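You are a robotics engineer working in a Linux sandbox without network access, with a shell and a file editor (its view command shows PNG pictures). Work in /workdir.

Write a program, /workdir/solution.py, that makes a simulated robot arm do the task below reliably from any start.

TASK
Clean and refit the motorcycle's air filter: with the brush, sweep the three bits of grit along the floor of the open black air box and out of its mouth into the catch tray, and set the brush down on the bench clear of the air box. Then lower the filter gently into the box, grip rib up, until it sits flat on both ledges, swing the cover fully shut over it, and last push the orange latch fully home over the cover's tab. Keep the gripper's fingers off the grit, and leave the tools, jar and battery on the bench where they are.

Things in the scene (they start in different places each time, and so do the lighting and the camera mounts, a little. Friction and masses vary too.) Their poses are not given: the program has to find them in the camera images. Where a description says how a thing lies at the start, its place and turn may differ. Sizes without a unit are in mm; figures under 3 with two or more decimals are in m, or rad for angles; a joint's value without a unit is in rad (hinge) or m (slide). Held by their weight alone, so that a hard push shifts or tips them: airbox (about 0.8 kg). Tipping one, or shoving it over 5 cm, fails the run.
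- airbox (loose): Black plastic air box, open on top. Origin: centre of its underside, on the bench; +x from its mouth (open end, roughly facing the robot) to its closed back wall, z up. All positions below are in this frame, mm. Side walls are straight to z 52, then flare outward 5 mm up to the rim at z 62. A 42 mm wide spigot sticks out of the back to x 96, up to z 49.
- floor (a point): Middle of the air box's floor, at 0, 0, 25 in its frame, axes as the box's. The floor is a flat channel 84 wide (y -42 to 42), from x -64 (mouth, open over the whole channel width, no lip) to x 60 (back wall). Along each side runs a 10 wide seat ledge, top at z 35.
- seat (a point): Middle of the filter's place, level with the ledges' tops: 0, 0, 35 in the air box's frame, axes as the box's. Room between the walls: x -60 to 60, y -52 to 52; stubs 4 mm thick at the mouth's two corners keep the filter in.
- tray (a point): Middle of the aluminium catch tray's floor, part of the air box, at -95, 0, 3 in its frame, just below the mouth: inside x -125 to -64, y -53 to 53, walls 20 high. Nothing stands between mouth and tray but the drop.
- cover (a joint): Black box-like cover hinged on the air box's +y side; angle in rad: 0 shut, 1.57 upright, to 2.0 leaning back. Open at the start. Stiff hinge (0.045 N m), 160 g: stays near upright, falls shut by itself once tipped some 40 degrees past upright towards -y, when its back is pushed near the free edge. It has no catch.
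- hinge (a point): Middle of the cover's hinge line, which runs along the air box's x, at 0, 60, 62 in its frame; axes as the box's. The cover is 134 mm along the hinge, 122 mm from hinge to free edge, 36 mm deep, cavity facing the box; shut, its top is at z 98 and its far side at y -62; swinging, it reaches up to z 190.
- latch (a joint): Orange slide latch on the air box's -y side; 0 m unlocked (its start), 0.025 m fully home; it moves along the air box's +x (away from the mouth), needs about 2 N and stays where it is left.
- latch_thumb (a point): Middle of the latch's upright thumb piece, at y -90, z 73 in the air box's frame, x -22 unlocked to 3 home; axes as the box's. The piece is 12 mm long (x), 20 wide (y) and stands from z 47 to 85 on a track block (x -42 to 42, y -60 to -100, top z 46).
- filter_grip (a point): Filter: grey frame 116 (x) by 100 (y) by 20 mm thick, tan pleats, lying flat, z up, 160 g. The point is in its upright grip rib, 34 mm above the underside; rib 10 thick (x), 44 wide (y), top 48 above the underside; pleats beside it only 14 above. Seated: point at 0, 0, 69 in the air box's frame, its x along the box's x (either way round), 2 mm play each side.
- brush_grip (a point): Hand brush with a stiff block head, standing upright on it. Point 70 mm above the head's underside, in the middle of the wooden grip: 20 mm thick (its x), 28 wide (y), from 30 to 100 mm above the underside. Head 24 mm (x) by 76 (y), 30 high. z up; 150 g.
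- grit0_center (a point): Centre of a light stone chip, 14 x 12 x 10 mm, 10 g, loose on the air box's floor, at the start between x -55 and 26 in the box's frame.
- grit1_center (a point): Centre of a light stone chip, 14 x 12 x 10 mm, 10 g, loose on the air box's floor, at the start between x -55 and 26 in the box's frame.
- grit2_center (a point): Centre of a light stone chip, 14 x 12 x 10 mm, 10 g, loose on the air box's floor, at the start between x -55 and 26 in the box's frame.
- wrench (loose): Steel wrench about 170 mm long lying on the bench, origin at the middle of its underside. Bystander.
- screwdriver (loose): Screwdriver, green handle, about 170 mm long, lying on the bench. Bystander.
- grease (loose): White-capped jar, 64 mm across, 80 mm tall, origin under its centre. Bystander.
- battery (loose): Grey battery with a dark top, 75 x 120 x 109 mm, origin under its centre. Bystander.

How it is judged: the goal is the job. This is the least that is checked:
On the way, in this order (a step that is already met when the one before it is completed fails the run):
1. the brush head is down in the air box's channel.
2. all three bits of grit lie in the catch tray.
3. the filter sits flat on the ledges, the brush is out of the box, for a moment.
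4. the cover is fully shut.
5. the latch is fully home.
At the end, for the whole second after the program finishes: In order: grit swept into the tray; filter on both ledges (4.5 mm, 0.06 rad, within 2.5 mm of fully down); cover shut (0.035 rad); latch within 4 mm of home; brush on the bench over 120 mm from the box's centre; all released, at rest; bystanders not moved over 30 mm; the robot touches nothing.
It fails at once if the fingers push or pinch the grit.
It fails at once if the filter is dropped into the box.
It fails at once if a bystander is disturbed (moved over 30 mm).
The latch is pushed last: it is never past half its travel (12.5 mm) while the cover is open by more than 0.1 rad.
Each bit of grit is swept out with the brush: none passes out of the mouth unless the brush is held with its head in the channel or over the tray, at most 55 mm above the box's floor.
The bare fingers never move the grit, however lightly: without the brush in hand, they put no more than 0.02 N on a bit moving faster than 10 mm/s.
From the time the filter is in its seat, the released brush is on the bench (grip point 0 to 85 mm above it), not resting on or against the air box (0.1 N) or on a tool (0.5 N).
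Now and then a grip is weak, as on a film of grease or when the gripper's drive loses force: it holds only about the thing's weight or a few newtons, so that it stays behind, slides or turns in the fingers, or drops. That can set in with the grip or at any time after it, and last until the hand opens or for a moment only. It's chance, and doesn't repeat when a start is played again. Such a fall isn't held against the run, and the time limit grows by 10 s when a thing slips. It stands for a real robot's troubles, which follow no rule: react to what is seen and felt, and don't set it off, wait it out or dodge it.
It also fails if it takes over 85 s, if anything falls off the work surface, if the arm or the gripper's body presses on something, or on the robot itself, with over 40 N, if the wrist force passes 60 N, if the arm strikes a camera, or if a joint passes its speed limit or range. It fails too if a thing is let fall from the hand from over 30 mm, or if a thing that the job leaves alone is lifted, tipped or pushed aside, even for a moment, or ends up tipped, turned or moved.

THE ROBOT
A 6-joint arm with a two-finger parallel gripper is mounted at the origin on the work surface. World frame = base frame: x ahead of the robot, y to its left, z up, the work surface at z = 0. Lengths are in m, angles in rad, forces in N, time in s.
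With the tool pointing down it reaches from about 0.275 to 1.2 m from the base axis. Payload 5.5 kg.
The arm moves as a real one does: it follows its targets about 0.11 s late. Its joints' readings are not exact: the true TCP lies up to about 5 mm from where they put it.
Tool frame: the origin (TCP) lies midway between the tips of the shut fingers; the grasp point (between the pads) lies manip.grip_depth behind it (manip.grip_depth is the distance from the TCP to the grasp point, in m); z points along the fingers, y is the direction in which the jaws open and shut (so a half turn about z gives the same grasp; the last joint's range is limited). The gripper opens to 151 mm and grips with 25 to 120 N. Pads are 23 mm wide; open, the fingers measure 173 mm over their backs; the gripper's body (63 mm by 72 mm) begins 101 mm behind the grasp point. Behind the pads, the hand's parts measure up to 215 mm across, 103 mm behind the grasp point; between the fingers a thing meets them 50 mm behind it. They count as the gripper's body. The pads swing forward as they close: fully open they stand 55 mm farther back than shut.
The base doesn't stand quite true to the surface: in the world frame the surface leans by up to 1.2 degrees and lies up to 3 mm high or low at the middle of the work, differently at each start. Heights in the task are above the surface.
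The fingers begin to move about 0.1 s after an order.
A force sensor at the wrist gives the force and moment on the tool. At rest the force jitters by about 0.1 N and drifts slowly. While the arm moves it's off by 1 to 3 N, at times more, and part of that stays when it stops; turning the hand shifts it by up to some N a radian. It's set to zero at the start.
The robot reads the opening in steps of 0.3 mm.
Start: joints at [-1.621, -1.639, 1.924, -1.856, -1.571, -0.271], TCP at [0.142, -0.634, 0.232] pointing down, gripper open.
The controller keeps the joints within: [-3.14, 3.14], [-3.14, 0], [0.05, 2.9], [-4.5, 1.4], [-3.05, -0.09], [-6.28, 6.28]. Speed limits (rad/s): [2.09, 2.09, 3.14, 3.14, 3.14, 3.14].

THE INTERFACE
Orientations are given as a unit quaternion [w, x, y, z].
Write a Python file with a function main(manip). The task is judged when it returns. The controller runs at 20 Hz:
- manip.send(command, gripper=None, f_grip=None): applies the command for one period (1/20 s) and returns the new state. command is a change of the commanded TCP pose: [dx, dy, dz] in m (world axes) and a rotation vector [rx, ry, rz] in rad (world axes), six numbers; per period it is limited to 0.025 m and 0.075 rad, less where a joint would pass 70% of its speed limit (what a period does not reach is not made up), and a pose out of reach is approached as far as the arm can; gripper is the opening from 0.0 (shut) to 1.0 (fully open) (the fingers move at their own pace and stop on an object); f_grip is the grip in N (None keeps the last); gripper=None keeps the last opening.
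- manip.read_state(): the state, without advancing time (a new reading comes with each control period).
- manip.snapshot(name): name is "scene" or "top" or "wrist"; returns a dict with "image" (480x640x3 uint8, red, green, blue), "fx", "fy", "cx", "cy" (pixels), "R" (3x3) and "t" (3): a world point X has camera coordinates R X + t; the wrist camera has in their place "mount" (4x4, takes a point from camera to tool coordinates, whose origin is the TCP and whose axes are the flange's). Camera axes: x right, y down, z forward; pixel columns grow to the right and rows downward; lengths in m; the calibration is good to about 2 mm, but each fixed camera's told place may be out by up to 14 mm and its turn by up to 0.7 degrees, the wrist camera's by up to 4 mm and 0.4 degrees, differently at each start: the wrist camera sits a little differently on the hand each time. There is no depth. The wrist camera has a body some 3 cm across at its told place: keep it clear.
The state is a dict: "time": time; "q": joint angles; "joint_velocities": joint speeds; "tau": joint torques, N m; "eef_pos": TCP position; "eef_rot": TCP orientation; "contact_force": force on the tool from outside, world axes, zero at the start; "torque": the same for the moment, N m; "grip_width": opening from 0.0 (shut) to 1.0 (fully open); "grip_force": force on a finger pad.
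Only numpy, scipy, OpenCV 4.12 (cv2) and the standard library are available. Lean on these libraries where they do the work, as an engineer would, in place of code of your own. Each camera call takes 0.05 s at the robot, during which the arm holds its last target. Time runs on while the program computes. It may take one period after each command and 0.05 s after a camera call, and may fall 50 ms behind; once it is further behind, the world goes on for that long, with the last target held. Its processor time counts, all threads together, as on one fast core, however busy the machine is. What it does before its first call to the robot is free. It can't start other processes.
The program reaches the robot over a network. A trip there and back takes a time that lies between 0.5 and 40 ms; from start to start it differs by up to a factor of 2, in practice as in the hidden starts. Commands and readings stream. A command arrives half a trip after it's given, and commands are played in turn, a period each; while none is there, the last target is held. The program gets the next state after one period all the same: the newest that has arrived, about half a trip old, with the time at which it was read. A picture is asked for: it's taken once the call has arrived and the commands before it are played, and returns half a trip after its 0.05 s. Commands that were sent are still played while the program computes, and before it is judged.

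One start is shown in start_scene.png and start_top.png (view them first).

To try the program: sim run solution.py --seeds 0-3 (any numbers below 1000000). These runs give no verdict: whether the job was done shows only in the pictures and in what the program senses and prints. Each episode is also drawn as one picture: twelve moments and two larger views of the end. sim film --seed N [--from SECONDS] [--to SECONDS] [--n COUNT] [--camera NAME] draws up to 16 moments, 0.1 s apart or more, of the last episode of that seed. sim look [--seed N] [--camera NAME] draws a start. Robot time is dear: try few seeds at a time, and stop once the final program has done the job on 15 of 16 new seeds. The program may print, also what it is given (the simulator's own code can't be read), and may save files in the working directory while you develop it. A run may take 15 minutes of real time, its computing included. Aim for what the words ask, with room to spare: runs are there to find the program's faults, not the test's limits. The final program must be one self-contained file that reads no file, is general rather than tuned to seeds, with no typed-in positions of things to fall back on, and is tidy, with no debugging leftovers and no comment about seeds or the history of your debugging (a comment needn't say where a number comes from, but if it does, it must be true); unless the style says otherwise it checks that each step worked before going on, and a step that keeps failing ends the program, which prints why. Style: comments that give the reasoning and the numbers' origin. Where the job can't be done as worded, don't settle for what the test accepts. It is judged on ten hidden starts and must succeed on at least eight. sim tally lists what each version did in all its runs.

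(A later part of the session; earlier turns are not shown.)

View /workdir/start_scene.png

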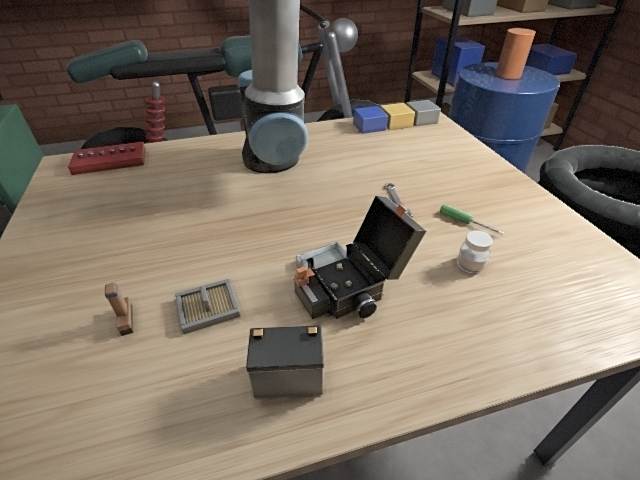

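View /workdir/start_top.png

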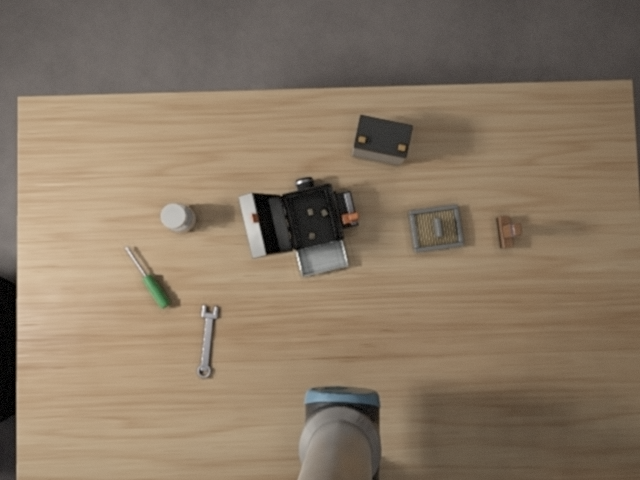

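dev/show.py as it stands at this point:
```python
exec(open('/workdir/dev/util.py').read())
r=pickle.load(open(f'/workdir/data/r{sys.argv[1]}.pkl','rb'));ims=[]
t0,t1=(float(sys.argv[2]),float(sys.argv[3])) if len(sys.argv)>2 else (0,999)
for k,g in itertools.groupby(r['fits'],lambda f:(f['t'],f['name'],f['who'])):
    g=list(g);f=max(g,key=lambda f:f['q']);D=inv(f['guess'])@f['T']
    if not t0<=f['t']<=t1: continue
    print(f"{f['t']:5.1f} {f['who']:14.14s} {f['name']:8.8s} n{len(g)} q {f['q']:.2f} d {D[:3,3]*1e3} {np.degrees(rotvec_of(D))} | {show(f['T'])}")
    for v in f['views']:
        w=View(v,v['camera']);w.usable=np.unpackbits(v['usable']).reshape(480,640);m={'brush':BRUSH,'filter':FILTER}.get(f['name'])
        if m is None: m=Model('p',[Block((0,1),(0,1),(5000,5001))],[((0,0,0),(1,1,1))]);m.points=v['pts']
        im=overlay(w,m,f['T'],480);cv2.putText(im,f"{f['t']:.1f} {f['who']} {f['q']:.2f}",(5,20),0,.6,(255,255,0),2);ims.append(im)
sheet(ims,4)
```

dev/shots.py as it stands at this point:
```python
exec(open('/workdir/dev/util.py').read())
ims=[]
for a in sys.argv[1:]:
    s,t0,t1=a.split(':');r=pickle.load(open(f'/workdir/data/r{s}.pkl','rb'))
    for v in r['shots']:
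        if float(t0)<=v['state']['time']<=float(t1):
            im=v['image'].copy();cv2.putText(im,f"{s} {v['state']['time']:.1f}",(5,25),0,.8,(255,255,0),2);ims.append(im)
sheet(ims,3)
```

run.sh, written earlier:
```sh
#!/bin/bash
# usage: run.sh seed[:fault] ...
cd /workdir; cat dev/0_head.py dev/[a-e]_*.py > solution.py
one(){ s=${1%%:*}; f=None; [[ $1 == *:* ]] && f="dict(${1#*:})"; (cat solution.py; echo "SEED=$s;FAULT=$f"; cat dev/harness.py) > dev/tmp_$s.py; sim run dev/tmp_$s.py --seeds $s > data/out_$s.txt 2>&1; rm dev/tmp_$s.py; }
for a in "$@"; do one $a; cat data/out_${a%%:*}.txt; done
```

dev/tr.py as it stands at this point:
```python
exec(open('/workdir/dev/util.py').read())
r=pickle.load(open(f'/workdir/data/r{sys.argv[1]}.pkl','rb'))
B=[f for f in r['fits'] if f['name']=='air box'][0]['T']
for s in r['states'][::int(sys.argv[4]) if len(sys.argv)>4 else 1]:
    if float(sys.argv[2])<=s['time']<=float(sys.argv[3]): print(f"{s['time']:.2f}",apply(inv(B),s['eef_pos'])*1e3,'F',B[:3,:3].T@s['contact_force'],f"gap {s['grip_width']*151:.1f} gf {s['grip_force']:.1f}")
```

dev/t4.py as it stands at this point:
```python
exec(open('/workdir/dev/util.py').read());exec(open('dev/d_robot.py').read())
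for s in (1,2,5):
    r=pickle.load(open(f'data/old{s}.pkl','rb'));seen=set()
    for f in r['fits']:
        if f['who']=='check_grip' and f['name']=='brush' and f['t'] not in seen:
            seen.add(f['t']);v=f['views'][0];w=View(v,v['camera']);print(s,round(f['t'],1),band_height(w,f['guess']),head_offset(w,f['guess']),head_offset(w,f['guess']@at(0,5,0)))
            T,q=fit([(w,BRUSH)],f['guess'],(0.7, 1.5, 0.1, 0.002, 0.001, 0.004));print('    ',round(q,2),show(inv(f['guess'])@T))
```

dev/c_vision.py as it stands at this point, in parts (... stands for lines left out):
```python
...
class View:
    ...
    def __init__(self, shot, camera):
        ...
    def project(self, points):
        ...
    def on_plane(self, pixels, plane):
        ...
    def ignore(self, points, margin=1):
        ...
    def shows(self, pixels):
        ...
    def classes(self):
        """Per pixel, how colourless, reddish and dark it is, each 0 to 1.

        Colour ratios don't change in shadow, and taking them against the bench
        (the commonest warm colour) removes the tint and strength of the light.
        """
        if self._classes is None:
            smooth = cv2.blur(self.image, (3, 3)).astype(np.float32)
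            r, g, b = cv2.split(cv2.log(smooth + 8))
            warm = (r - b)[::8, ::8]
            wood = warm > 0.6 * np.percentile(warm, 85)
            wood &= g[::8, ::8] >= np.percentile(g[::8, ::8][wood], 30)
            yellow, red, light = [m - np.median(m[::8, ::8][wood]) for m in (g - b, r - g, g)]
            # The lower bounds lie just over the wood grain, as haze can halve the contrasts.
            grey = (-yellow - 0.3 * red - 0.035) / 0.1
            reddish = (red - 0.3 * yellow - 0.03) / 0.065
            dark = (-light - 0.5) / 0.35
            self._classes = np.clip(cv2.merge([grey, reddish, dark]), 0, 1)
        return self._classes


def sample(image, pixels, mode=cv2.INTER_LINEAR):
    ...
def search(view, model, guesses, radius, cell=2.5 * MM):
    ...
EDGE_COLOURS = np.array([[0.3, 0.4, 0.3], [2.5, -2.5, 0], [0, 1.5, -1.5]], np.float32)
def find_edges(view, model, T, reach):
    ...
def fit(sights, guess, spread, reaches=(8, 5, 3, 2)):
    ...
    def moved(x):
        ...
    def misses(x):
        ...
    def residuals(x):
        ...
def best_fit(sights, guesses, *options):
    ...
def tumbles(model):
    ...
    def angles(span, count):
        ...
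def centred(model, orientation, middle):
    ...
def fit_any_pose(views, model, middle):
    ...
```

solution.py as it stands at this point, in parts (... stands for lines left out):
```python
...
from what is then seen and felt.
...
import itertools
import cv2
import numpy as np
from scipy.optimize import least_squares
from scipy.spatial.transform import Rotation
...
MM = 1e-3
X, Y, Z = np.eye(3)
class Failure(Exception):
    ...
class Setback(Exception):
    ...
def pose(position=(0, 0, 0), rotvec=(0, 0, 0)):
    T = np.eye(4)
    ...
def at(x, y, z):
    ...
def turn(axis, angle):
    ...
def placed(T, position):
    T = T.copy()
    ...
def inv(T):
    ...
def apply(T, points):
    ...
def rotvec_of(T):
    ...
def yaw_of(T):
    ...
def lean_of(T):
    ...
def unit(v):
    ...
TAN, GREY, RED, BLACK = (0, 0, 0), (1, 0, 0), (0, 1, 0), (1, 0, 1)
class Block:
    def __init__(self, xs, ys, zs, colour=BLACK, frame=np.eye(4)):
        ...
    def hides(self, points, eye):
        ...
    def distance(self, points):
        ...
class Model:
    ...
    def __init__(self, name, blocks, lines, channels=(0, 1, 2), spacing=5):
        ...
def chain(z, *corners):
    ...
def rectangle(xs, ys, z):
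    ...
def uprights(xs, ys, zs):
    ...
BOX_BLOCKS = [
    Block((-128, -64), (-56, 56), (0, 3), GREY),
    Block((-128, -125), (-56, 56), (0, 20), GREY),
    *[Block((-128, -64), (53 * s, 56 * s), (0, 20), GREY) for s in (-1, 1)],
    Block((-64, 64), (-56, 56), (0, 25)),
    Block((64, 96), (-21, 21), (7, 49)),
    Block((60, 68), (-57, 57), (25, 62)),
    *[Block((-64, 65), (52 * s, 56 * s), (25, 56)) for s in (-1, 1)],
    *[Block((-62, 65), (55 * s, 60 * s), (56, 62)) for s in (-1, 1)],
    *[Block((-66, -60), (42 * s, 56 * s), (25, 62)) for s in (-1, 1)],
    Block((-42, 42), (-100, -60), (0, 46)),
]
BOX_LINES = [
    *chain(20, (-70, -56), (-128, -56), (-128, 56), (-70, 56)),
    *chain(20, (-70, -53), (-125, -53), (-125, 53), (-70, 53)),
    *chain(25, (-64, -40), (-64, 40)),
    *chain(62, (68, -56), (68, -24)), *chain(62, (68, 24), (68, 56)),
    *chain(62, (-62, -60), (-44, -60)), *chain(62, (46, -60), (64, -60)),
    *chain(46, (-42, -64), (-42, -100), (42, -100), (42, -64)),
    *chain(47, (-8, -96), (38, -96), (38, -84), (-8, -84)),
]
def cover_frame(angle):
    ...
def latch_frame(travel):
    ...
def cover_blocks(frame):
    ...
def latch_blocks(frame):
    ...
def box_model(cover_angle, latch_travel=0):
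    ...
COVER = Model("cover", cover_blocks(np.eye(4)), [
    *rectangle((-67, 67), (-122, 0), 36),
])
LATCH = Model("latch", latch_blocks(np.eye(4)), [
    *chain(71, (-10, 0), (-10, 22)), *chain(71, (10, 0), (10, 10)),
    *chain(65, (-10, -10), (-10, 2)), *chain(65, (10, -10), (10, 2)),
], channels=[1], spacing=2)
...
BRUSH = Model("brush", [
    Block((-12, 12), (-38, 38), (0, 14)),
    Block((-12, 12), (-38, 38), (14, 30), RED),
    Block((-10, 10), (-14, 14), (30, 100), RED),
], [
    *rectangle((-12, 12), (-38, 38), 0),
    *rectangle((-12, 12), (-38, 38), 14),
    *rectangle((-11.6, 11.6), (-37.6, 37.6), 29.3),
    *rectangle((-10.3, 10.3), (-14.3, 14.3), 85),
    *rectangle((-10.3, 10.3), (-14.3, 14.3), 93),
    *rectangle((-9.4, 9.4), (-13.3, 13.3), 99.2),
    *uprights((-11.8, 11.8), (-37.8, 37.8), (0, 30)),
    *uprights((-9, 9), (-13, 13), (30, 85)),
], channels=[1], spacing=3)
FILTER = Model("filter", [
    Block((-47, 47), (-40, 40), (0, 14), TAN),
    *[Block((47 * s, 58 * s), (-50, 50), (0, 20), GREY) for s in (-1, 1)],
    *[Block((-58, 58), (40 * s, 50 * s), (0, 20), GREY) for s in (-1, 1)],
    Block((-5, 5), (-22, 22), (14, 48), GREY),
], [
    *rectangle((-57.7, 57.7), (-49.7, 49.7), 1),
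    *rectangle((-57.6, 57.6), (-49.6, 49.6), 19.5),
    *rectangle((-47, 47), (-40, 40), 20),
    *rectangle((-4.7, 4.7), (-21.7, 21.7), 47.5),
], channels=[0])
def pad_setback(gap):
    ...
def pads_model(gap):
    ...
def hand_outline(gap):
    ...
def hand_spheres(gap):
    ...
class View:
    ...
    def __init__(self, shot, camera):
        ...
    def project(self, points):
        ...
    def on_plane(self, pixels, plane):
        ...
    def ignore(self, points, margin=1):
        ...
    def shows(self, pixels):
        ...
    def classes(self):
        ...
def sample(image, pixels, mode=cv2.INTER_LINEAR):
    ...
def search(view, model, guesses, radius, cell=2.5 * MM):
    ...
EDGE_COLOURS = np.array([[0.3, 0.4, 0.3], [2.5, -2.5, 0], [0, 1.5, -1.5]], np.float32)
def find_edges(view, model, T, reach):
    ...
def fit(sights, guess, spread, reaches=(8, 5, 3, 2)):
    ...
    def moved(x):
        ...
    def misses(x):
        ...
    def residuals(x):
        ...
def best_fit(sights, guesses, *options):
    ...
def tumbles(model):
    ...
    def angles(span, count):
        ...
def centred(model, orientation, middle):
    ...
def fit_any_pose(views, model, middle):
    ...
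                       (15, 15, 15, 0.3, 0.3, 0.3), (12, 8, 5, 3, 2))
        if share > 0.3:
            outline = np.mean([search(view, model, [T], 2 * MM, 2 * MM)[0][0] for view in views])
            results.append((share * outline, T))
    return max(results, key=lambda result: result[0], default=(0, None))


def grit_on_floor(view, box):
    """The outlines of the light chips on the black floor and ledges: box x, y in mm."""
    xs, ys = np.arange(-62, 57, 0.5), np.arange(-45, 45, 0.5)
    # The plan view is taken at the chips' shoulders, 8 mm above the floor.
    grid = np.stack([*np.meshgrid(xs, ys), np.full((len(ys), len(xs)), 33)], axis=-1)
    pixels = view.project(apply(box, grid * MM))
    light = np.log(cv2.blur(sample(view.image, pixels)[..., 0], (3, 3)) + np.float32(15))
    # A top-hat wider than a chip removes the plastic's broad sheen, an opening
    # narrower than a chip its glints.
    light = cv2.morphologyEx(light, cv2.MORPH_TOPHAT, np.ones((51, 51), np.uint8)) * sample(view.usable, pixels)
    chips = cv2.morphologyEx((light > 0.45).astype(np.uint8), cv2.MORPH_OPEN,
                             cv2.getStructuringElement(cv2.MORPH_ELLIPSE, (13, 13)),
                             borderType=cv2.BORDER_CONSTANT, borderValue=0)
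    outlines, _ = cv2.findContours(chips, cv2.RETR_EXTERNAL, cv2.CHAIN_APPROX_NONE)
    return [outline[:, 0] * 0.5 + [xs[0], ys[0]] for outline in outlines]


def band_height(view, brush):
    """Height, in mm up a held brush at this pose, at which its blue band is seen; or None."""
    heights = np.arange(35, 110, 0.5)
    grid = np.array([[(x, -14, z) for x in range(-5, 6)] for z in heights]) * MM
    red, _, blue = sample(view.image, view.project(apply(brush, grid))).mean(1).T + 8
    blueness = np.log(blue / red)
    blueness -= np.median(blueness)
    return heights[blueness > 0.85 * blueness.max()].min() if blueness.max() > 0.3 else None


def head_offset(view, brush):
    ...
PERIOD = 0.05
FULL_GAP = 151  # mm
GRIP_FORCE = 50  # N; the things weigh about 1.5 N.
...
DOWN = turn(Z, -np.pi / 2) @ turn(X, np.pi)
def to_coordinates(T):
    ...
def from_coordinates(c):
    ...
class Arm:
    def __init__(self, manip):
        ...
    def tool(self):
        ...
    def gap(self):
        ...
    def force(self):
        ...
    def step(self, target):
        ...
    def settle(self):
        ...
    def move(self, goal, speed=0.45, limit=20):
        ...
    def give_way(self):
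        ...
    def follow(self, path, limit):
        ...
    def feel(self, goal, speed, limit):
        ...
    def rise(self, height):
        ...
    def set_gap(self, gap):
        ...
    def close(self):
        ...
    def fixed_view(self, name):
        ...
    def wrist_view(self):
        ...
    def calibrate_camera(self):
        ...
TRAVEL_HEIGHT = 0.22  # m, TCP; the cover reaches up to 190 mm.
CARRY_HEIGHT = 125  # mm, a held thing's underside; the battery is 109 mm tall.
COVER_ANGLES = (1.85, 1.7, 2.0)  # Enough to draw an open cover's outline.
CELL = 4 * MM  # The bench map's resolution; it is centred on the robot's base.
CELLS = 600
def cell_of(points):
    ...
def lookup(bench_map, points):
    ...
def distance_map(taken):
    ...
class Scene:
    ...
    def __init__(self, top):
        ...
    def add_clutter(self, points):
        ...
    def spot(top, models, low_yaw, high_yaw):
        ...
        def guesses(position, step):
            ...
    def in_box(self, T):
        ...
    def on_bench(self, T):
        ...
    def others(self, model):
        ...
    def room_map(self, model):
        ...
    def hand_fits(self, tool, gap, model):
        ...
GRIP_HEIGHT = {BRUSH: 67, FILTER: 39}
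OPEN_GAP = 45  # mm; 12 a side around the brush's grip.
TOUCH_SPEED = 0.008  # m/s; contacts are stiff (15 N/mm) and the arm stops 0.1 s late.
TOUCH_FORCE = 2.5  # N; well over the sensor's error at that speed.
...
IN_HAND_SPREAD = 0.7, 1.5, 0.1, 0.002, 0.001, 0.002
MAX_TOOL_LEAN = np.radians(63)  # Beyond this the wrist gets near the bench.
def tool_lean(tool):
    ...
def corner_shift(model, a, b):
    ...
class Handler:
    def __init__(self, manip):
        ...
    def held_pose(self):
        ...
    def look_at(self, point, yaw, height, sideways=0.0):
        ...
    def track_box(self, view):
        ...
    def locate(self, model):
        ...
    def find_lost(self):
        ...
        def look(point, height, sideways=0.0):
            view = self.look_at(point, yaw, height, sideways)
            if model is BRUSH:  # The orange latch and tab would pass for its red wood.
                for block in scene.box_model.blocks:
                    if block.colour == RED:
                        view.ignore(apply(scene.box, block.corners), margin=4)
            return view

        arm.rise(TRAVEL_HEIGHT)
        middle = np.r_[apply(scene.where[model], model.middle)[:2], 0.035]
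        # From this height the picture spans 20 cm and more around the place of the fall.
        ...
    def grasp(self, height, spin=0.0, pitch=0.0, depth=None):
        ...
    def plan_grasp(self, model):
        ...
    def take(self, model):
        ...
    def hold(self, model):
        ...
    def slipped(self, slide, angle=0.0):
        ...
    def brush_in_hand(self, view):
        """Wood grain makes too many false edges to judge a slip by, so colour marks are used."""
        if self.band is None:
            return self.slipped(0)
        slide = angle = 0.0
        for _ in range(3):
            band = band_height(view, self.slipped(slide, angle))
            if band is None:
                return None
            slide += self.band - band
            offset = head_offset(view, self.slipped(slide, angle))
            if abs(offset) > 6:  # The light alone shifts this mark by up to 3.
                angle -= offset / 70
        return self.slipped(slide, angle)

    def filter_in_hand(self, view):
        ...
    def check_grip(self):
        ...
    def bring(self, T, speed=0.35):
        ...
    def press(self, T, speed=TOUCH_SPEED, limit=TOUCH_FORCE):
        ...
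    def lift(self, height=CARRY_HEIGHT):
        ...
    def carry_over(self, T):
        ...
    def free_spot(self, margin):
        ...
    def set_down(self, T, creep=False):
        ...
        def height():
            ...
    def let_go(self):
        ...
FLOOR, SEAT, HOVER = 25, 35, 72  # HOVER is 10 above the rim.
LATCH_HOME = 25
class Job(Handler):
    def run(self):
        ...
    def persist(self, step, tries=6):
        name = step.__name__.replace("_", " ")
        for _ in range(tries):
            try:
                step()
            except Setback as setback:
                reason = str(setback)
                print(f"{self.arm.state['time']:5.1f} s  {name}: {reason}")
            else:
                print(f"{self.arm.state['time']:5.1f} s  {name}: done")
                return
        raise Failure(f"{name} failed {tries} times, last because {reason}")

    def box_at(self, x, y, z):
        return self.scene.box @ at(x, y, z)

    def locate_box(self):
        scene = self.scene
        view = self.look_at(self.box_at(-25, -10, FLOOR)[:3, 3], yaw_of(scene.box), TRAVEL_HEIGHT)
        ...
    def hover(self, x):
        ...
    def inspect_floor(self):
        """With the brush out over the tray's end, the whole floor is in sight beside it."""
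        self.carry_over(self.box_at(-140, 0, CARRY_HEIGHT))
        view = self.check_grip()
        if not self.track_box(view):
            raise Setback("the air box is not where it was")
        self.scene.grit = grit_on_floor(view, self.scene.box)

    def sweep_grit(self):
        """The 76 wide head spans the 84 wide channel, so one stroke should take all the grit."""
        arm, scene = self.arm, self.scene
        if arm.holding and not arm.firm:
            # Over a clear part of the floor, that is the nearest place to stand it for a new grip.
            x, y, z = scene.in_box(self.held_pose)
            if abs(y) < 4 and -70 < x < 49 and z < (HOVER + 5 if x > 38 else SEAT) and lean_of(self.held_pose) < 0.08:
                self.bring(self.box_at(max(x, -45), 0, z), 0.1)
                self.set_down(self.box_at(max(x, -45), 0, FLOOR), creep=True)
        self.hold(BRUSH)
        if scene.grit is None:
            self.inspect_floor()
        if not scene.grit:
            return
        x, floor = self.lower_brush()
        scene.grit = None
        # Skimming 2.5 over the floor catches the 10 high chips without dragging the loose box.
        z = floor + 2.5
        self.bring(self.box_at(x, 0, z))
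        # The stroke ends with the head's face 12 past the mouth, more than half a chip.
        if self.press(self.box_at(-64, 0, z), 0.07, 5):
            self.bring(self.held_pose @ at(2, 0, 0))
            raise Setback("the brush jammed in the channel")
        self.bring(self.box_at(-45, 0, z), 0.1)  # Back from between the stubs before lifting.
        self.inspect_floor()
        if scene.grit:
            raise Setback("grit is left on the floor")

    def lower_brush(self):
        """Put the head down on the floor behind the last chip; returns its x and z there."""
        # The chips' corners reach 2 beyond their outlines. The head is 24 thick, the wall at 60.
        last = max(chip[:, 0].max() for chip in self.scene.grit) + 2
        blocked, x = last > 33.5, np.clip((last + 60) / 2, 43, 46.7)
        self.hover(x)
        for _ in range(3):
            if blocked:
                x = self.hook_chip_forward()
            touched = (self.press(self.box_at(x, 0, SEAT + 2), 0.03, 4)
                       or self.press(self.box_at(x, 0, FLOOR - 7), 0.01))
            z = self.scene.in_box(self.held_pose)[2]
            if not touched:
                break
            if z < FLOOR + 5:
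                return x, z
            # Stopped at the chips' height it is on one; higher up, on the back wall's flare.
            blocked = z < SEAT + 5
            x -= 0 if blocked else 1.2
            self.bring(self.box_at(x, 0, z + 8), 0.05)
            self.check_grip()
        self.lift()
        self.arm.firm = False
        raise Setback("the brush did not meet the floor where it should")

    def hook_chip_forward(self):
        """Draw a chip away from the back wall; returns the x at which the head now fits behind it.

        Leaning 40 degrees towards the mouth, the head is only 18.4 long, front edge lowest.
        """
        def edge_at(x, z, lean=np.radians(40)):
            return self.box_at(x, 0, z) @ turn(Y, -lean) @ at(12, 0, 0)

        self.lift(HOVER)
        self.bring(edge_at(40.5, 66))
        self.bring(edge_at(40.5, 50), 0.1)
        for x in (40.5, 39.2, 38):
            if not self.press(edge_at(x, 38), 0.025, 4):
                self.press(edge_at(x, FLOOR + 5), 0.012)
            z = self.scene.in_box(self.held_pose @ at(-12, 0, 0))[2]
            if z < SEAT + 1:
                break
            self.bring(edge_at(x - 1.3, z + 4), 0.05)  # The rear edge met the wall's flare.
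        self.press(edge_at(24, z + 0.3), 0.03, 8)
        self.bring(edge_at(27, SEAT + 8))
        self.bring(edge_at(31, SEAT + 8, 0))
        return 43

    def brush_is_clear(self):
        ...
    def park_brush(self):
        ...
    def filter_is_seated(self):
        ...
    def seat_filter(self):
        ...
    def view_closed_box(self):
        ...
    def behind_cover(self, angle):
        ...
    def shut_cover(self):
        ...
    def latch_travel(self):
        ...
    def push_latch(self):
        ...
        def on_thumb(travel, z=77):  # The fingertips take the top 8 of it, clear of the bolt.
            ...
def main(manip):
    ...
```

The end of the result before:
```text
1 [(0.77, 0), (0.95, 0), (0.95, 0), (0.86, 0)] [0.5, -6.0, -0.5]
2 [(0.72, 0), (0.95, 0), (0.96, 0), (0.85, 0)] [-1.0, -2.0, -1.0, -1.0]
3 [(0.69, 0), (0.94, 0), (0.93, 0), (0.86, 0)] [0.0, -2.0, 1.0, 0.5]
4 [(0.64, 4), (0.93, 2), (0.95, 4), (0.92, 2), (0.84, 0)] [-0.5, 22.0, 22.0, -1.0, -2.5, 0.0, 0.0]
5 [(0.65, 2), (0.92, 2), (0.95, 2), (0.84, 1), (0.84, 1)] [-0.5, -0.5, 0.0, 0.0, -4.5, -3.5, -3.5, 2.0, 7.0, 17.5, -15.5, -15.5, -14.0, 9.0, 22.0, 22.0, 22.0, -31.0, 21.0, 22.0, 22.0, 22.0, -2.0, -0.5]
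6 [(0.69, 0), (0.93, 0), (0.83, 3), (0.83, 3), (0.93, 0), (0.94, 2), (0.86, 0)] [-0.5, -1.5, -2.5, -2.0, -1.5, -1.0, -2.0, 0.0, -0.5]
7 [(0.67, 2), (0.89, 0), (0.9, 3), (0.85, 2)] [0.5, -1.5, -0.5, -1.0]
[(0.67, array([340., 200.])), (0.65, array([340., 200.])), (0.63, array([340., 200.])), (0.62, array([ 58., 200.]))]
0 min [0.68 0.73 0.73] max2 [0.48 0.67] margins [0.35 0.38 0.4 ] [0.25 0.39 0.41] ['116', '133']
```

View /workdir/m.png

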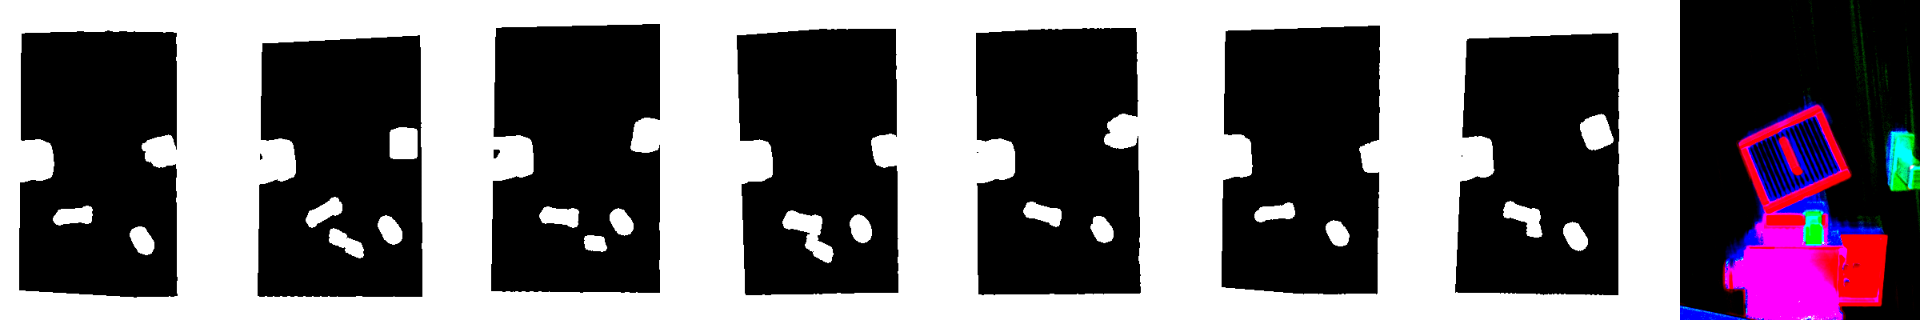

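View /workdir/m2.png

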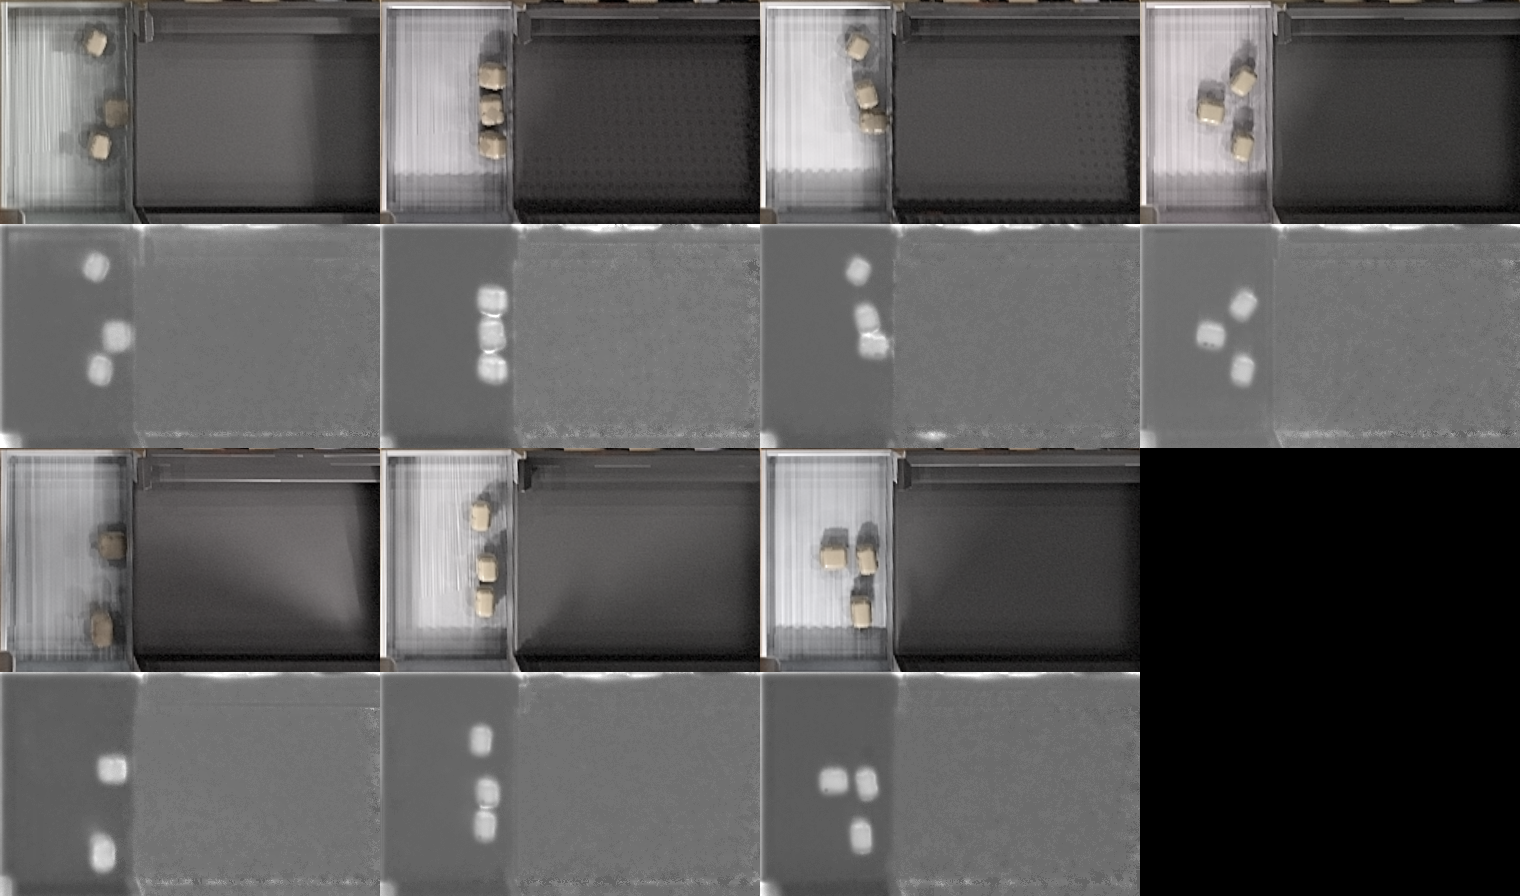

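```bash
cd /workdir; python3 - <<'E'
exec(open('/workdir/dev/util.py').read())
r=pickle.load(open('data/r5.pkl','rb'));B=[f for f in r['fits'] if f['name']=='air box'][0]['T'];ims=[];seen=set()
for f in r['fits']:
    if round(f['t']) in (19,24,44) and f['t'] not in seen:
        seen.add(f['t']);v=f['views'][0];w=View(v,v['camera']);c=w.project(apply(B,[-.085,0.01,.01]))
        ims.append(cv2.resize(cv2.getRectSubPix(v['image'],(160,160),tuple(c)),None,fx=4,fy=4,interpolation=cv2.INTER_CUBIC))
sheet([(255*(i/255)**.7).astype('u1') for i in ims])
E
```

View /workdir/m.png

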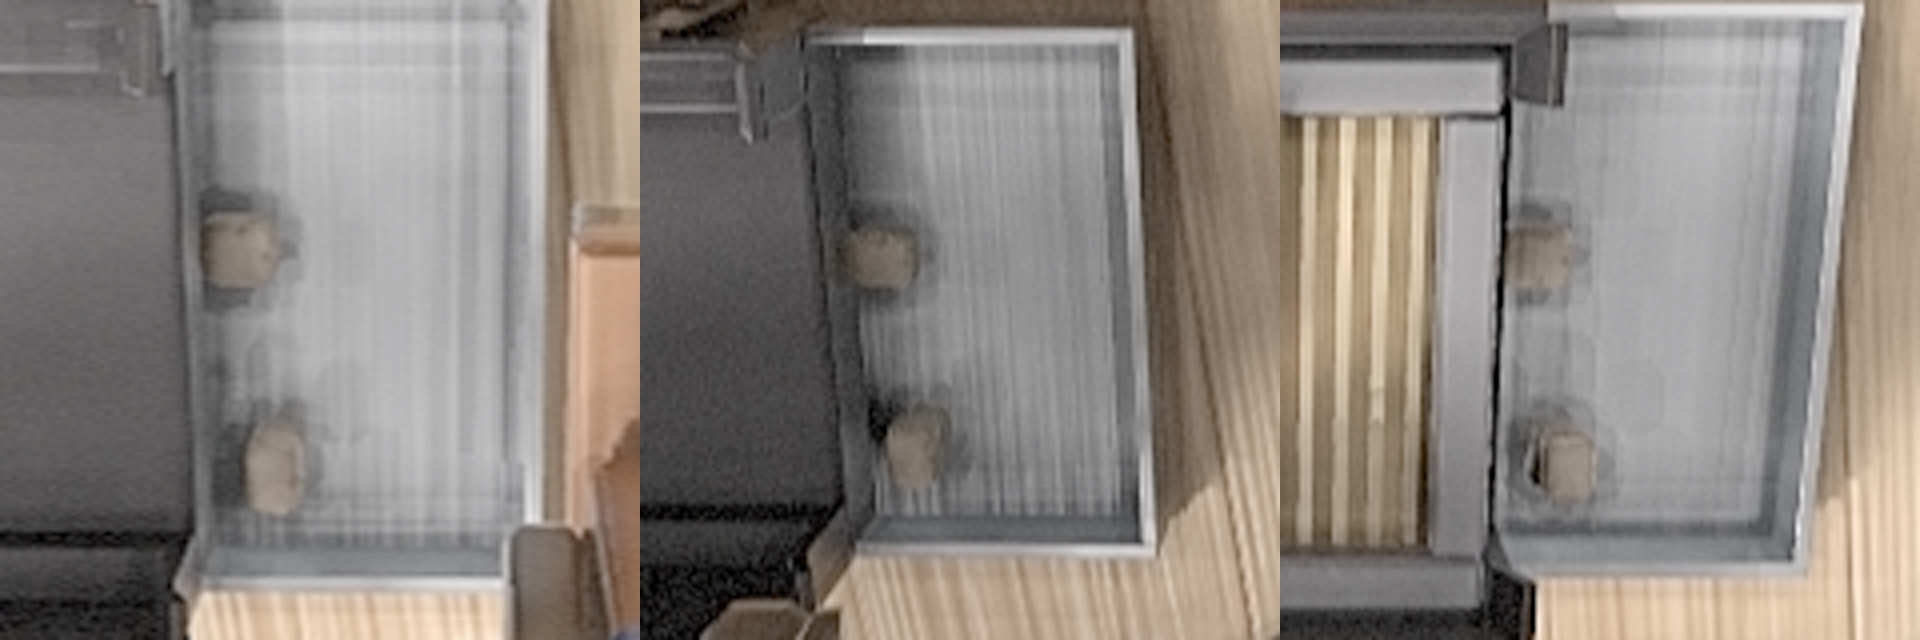

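```bash
cd /workdir; cat > dev/ik.py <<'E'
exec(open('/workdir/dev/util.py').read());exec(open('dev/d_robot.py').read())
def fk(q,L=.29,off=0):
    T=turn(Z,np.pi)
    for t,d,a,al in zip(q,(.1807,0,0,.17415,.11985,.11655),(0,-.6127,-.57155,0,0,0),(np.pi/2,0,0,np.pi/2,-np.pi/2,0)):
        T=T@turn(Z,t)@pose((a,0,d))@turn(X,al)
    return T@pose((0,0,L))@turn(Z,off)
r=pickle.load(open('data/r2.pkl','rb'));S=r['states'][::40]
x=least_squares(lambda x:np.concatenate([(fk(s['q'],*x)-tool(s))[:3].ravel() for s in S]),[.29,1]);print(x.x,np.abs(x.fun).max())
q0=[s for s in r['states'] if s['time']>13][0]['q']
for rb in (.5,.53,.56,.6):
    for ex,ez,lean in ((24,30,40),(-95,20,25),(-95,20,35)):
        T=pose((rb,0,0))@at(ex,0,ez)@turn(Y,-np.radians(lean))@at(12,0,49)@DOWN
        s=least_squares(lambda q:(fk(q,*x.x)-T)[:3].ravel(),q0);print(rb,ex,lean,s.x,round(s.cost,6))
E
python3 dev/ik.py
```

```text
[ 0.28 -1.57] 0.0005652487758631142
0.5 24 40 [-0.79 -2.29  2.89 -2.71 -1.1   0.91] 0.0
0.5 -95 25 [-0.88 -2.63  2.78 -2.   -1.24  0.74] 0.0
0.5 -95 35 [-1.57 -3.28  2.73 -1.02 -0.96  0.  ] 0.000125
0.53 24 40 [-0.68 -2.07  2.85 -2.93 -1.15  1.01] 0.0
0.53 -95 25 [-0.75 -2.43  2.77 -2.24 -1.28  0.87] 0.0
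0.53 -95 35 [-1.19 -3.01  2.83 -1.65 -1.01  0.46] 0.0
0.56 24 40 [-0.61 -1.92  2.81 -3.07 -1.2   1.08] 0.0
0.56 -95 25 [-0.65 -2.27  2.74 -2.4  -1.31  0.96] 0.0
0.56 -95 35 [-0.93 -2.64  2.87 -2.2  -1.09  0.74] 0.0
0.6 24 40 [-0.53 -1.77  2.74 -3.16 -1.24  1.15] 0.0
0.6 -95 25 [-0.56 -2.09  2.7  -2.55 -1.34  1.05] 0.0
0.6 -95 35 [-0.74 -2.28  2.85 -2.62 -1.17  0.93] 0.0
```

```bash
cd /workdir; python3 - <<'E'
exec(open('dev/ed.py').read())
rep(V,"grey = (-yellow - 0.3 * red - 0.035) / 0.1","grey = np.maximum(-yellow - 0.3 * red - 0.035, -red - 0.2) / 0.1  # Green counts too.")
rep(J,"if abs(offset) > 6:  # The light alone shifts this mark by up to 3.","if abs(offset) > 8:  # Light and background alone shift this mark by several mm.")
sub(R,"def grit_on_floor","    light = np.log",'''def plan_pixels(view, box, xs, ys, z):
    """Pixels that give a plan view of the air box at height z; all in mm."""
    grid = np.stack([*np.meshgrid(xs, ys), np.full((len(ys), len(xs)), z)], axis=-1)
    return view.project(apply(box, grid * MM))


def chip_outlines(mask):
    """Outlines in a 0.5 mm plan view, less glints and slivers under half a chip wide."""
    disc = cv2.getStructuringElement(cv2.MORPH_ELLIPSE, (13, 13))
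    chips = cv2.morphologyEx(mask.astype(np.uint8), cv2.MORPH_OPEN, disc, borderValue=0)
    return cv2.findContours(chips, cv2.RETR_EXTERNAL, cv2.CHAIN_APPROX_NONE)[0]


def grit_in_tray(view, box):
    """How many chips show in the tray. They are warmer than aluminium, and about 160 mm2 each."""
    pixels = plan_pixels(view, box, np.arange(-122, -62, 0.5), np.arange(-51, 51, 0.5), 12)
    red, _, blue = cv2.split(np.log(cv2.blur(sample(view.image, pixels), (3, 3)) + np.float32(8)))
    warm = (red - blue - np.median(red - blue)) * sample(view.usable, pixels)
    return sum(max(1, round(cv2.contourArea(chip) / 4 / 160)) for chip in chip_outlines(warm > 0.1))


def grit_on_floor(view, box):
    """The outlines of the light chips on the black floor: box x, y in mm."""
    xs, ys = np.arange(-62, 57, 0.5), np.arange(-45, 45, 0.5)
    pixels = plan_pixels(view, box, xs, ys, FLOOR + 8)  # The height of the chips' shoulders.
''')
sub(R,"    # A top-hat wider","\n\ndef band_height",'''    # A top-hat wider than a chip removes the plastic's broad sheen.
    light = cv2.morphologyEx(light, cv2.MORPH_TOPHAT, np.ones((51, 51), np.uint8)) * sample(view.usable, pixels)
    return [chip[:, 0] * 0.5 + [xs[0], ys[0]] for chip in chip_outlines(light > 0.45)]
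''')
sub(J,"        # The stroke ends with","        self.bring(self.box_at(-45, 0, z), 0.1)",'''        # At x -38 the chips touching the head are just short of the edge, and any
        # pushed ahead of them have dropped straight down.
        if self.press(self.box_at(-38, 0, z), 0.07, 5):
            self.bring(self.held_pose @ at(2, 0, 0))
            raise Setback("the brush jammed in the channel")
        # A brisker finish lands the rest beyond those rather than on top of them.
        arm.settle()
        self.bring(self.box_at(-78, 0, z))
''')
rep(J,'''        self.scene.grit = grit_on_floor(view, self.scene.box)

''','''        left, caught = grit_on_floor(view, self.scene.box), grit_in_tray(view, self.scene.box)
        self.report(f"chips seen: {len(left)} on the floor, {caught} in the tray")
        # Chips in the tray may hide one another, so a clear floor settles it if fewer than three show.
        if not left and not caught:
            raise Setback("the grit is neither on the floor nor in the tray")
        self.scene.grit = left

''')
rep(J,'''print(f"{self.arm.state['time']:5.1f} s  {name}: {reason}")''','''self.report(f"{name}: {reason}")''')
rep(J,'''print(f"{self.arm.state['time']:5.1f} s  {name}: done")''','''self.report(f"{name}: done")''')
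rep(J,"    def box_at(",'''    def report(self, text):
        print(f"{self.arm.state['time']:5.1f} s  {text}")

    def box_at(''')
rep(J,'''                x = self.hook_chip_forward()
''','''                x = self.hook_chip_forward(last)
''')
rep(J,'''            blocked = z < SEAT + 5
''','''            blocked, last = z < SEAT + 5, max(last, x - 12) + 2
''')
sub(J,"    def hook_chip_forward","            if not self.press(edge_at(x, 38)",'''    def hook_chip_forward(self, chip_end):
        """Draw a chip away from the back wall; returns the x at which the head now fits behind it.

        Leaning towards the mouth makes the head shorter and its front edge lowest. It leans
        enough for 3 of play, but at most 40 degrees: more would fold the elbow to its limit.
        """
        needed = np.arccos(np.clip((60 - chip_end - 3) / 24, np.cos(np.radians(40)), np.cos(np.radians(25))))
        entry = 59 - 24 * np.cos(needed)

        def edge_at(x, z, lean=needed):
            return self.box_at(x, 0, z) @ turn(Y, -lean) @ at(12, 0, 0)

        self.lift(HOVER)
        self.bring(edge_at(entry, 66))
        self.bring(edge_at(entry, 52), 0.1)
        for x in entry - np.array([0, 1.3, 2.6]):
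''')
rep(J,'''                        view.ignore(apply(scene.box, block.corners), margin=4)
''','''                        view.ignore(apply(scene.box, block.corners), margin=4)
            elif not sideways:  # From afar the battery, seen at half its height, would pass for the filter.
                pixels = np.stack(np.meshgrid(np.arange(4, 640, 8), np.arange(4, 480, 8)), axis=-1)
                clutter = lookup(scene.clutter, view.on_plane(pixels, at(0, 0, 55)))
                view.usable &= 1 - np.kron(clutter, np.ones((8, 8), np.uint8))
''')
rep(J,'''        if self.band is None:
            return self.slipped(0)
        slide''','''        if self.band is None:  # Not a plain grasp: the marks are not where this looks.
            return self.slipped(0)
        slide''')
E
dev/run.sh 5 130 7:gap=7.7,after=3.0; python3 dev/show.py 7 30 60 | grep -v track_box; python3 dev/show.py 130 0 6;python3 dev/shots.py 7:32:47
```

View /workdir/m.png

```text
seed 5: ran (57.98 s, 0.72 s of it while the program computed)
  peaks (forces smoothed over 0.04 s; joint_speed as a share of its limit): {'wrist_N': 12.87, 'joint_speed': 0.53}
  printed:
      5.1 s  locate box: done
     19.9 s  chips seen: 0 on the floor, 3 in the tray
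     19.9 s  sweep grit: done
     25.1 s  park brush: done
     38.9 s  seat filter: done
     45.0 s  shut cover: done
     51.5 s  push latch: the latch stopped at 22 mm
     56.1 s  push latch: done
    peaks [(15.9, 10), (23.1, 13), (29.7, 22), (36.7, 13), (47.4, 16), (50.0, 9), (53.8, 19), (54.6, 13)]
    box moved [1.14 2.32 5.46] -0.6
    end 56.65
seed 5 drawn, picture: /workdir/pics/film_14_5.png
1 run
seed 130: ran (50.33 s, 0.86 s of it while the program computed)
  peaks (forces smoothed over 0.04 s; joint_speed as a share of its limit): {'wrist_N': 15.32, 'joint_speed': 0.52}
  printed:
      4.1 s  locate box: done
     18.0 s  chips seen: 0 on the floor, 3 in the tray
     18.0 s  sweep grit: done
     23.8 s  park brush: done
     35.9 s  seat filter: done
     42.0 s  shut cover: done
     48.5 s  push latch: done
    peaks [(13.9, 16), (21.8, 16), (27.9, 26), (33.6, 12), (44.4, 19), (47.1, 10)]
    box moved [ 0.57 -0.13  0.11] 0.4
    end 48.9917
seed 130 drawn, picture: /workdir/pics/film_15_130.png
1 run
seed 7: ran (51.02 s, 3.94 s of it while the program computed)
  peaks (forces smoothed over 0.04 s; joint_speed as a share of its limit): {'wrist_N': 14.07, 'joint_speed': 0.57}
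  printed:
      4.8 s  locate box: done
     20.2 s  chips seen: 0 on the floor, 3 in the tray
     20.2 s  sweep grit: done
     25.9 s  park brush: done
     33.9 s  seat filter: the grip went weak
     34.4 s  seat filter: it slipped out of the fingers
     37.9 s  seat filter: the fallen filter cannot be made out
     41.6 s  seat filter: the fallen filter cannot be made out
     45.2 s  seat filter: the fallen filter cannot be made out
     48.8 s  seat filter: the fallen filter cannot be made out
    Stopped: seat filter failed 6 times, last because the fallen filter cannot be made out.
    peaks [(9.2, 14), (16.1, 16), (23.9, 13), (30.7, 17)]
    box moved [-0.14 -0.18  0.26] 0.0
    end 48.8
seed 7 drawn, picture: /workdir/pics/film_16_7.png
1 run
 32.1 filter_in_hand filter   n1 q 0.82 d [-1.26 -1.58  0.01] [ 0.05 -0.   -0.01] | [ 461.43 -338.49  118.89] yaw 76.72 tilt [-0.44 -0.91]
 32.1 check_grip     filter   n1 q 0.82 d [-1.26 -1.58  0.01] [ 0.05 -0.   -0.01] | [ 461.43 -338.49  118.89] yaw 76.72 tilt [-0.44 -0.91]
 37.9 fit_any_pose   filter   n12 q 0.37 d [ 6.25 -2.42 -2.41] [ 3.41 -2.92 -0.15] | [591.62 161.11  56.42] yaw 167.92 tilt [-29.09  35.11]
 41.6 fit_any_pose   filter   n12 q 0.40 d [3.07 7.33 1.29] [ 5.4   2.38 -0.58] | [562.2  152.07  52.67] yaw 172.86 tilt [14.65 46.44]
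 45.2 fit_any_pose   filter   n12 q 0.38 d [ 8.48 -4.72 -5.23] [ 3.23 -3.4   0.02] | [592.91 161.62  52.39] yaw 167.82 tilt [-28.85  34.9 ]
 48.8 fit_any_pose   filter   n12 q 0.38 d [ 6.74 -5.29 -6.22] [ 3.18 -2.33 -0.76] | [594.9  161.31  52.93] yaw 167.54 tilt [-29.6  35. ]
  1.6 calibrate_came fingerti n4 q 0.99 d [-0.46  0.78 -1.16] [ 0.03  0.02 -0.17] | [-2.96  3.28 -1.16] yaw -0.17 tilt [ 0.02 -0.03]
  4.1 locate_box     air box  n3 q 1.00 d [1.27 3.4  2.79] [0.54 0.05 0.11] | [ 506.09 -101.34    2.79] yaw -3.33 tilt [ 0.02 -0.55]
  5.3 locate         brush    n1 q 0.86 d [-0.36  0.94 -0.83] [0.16 0.18 0.8 ] | [ 548.81 -312.85    0.01] yaw -18.77 tilt [ 0.13 -0.75]
```

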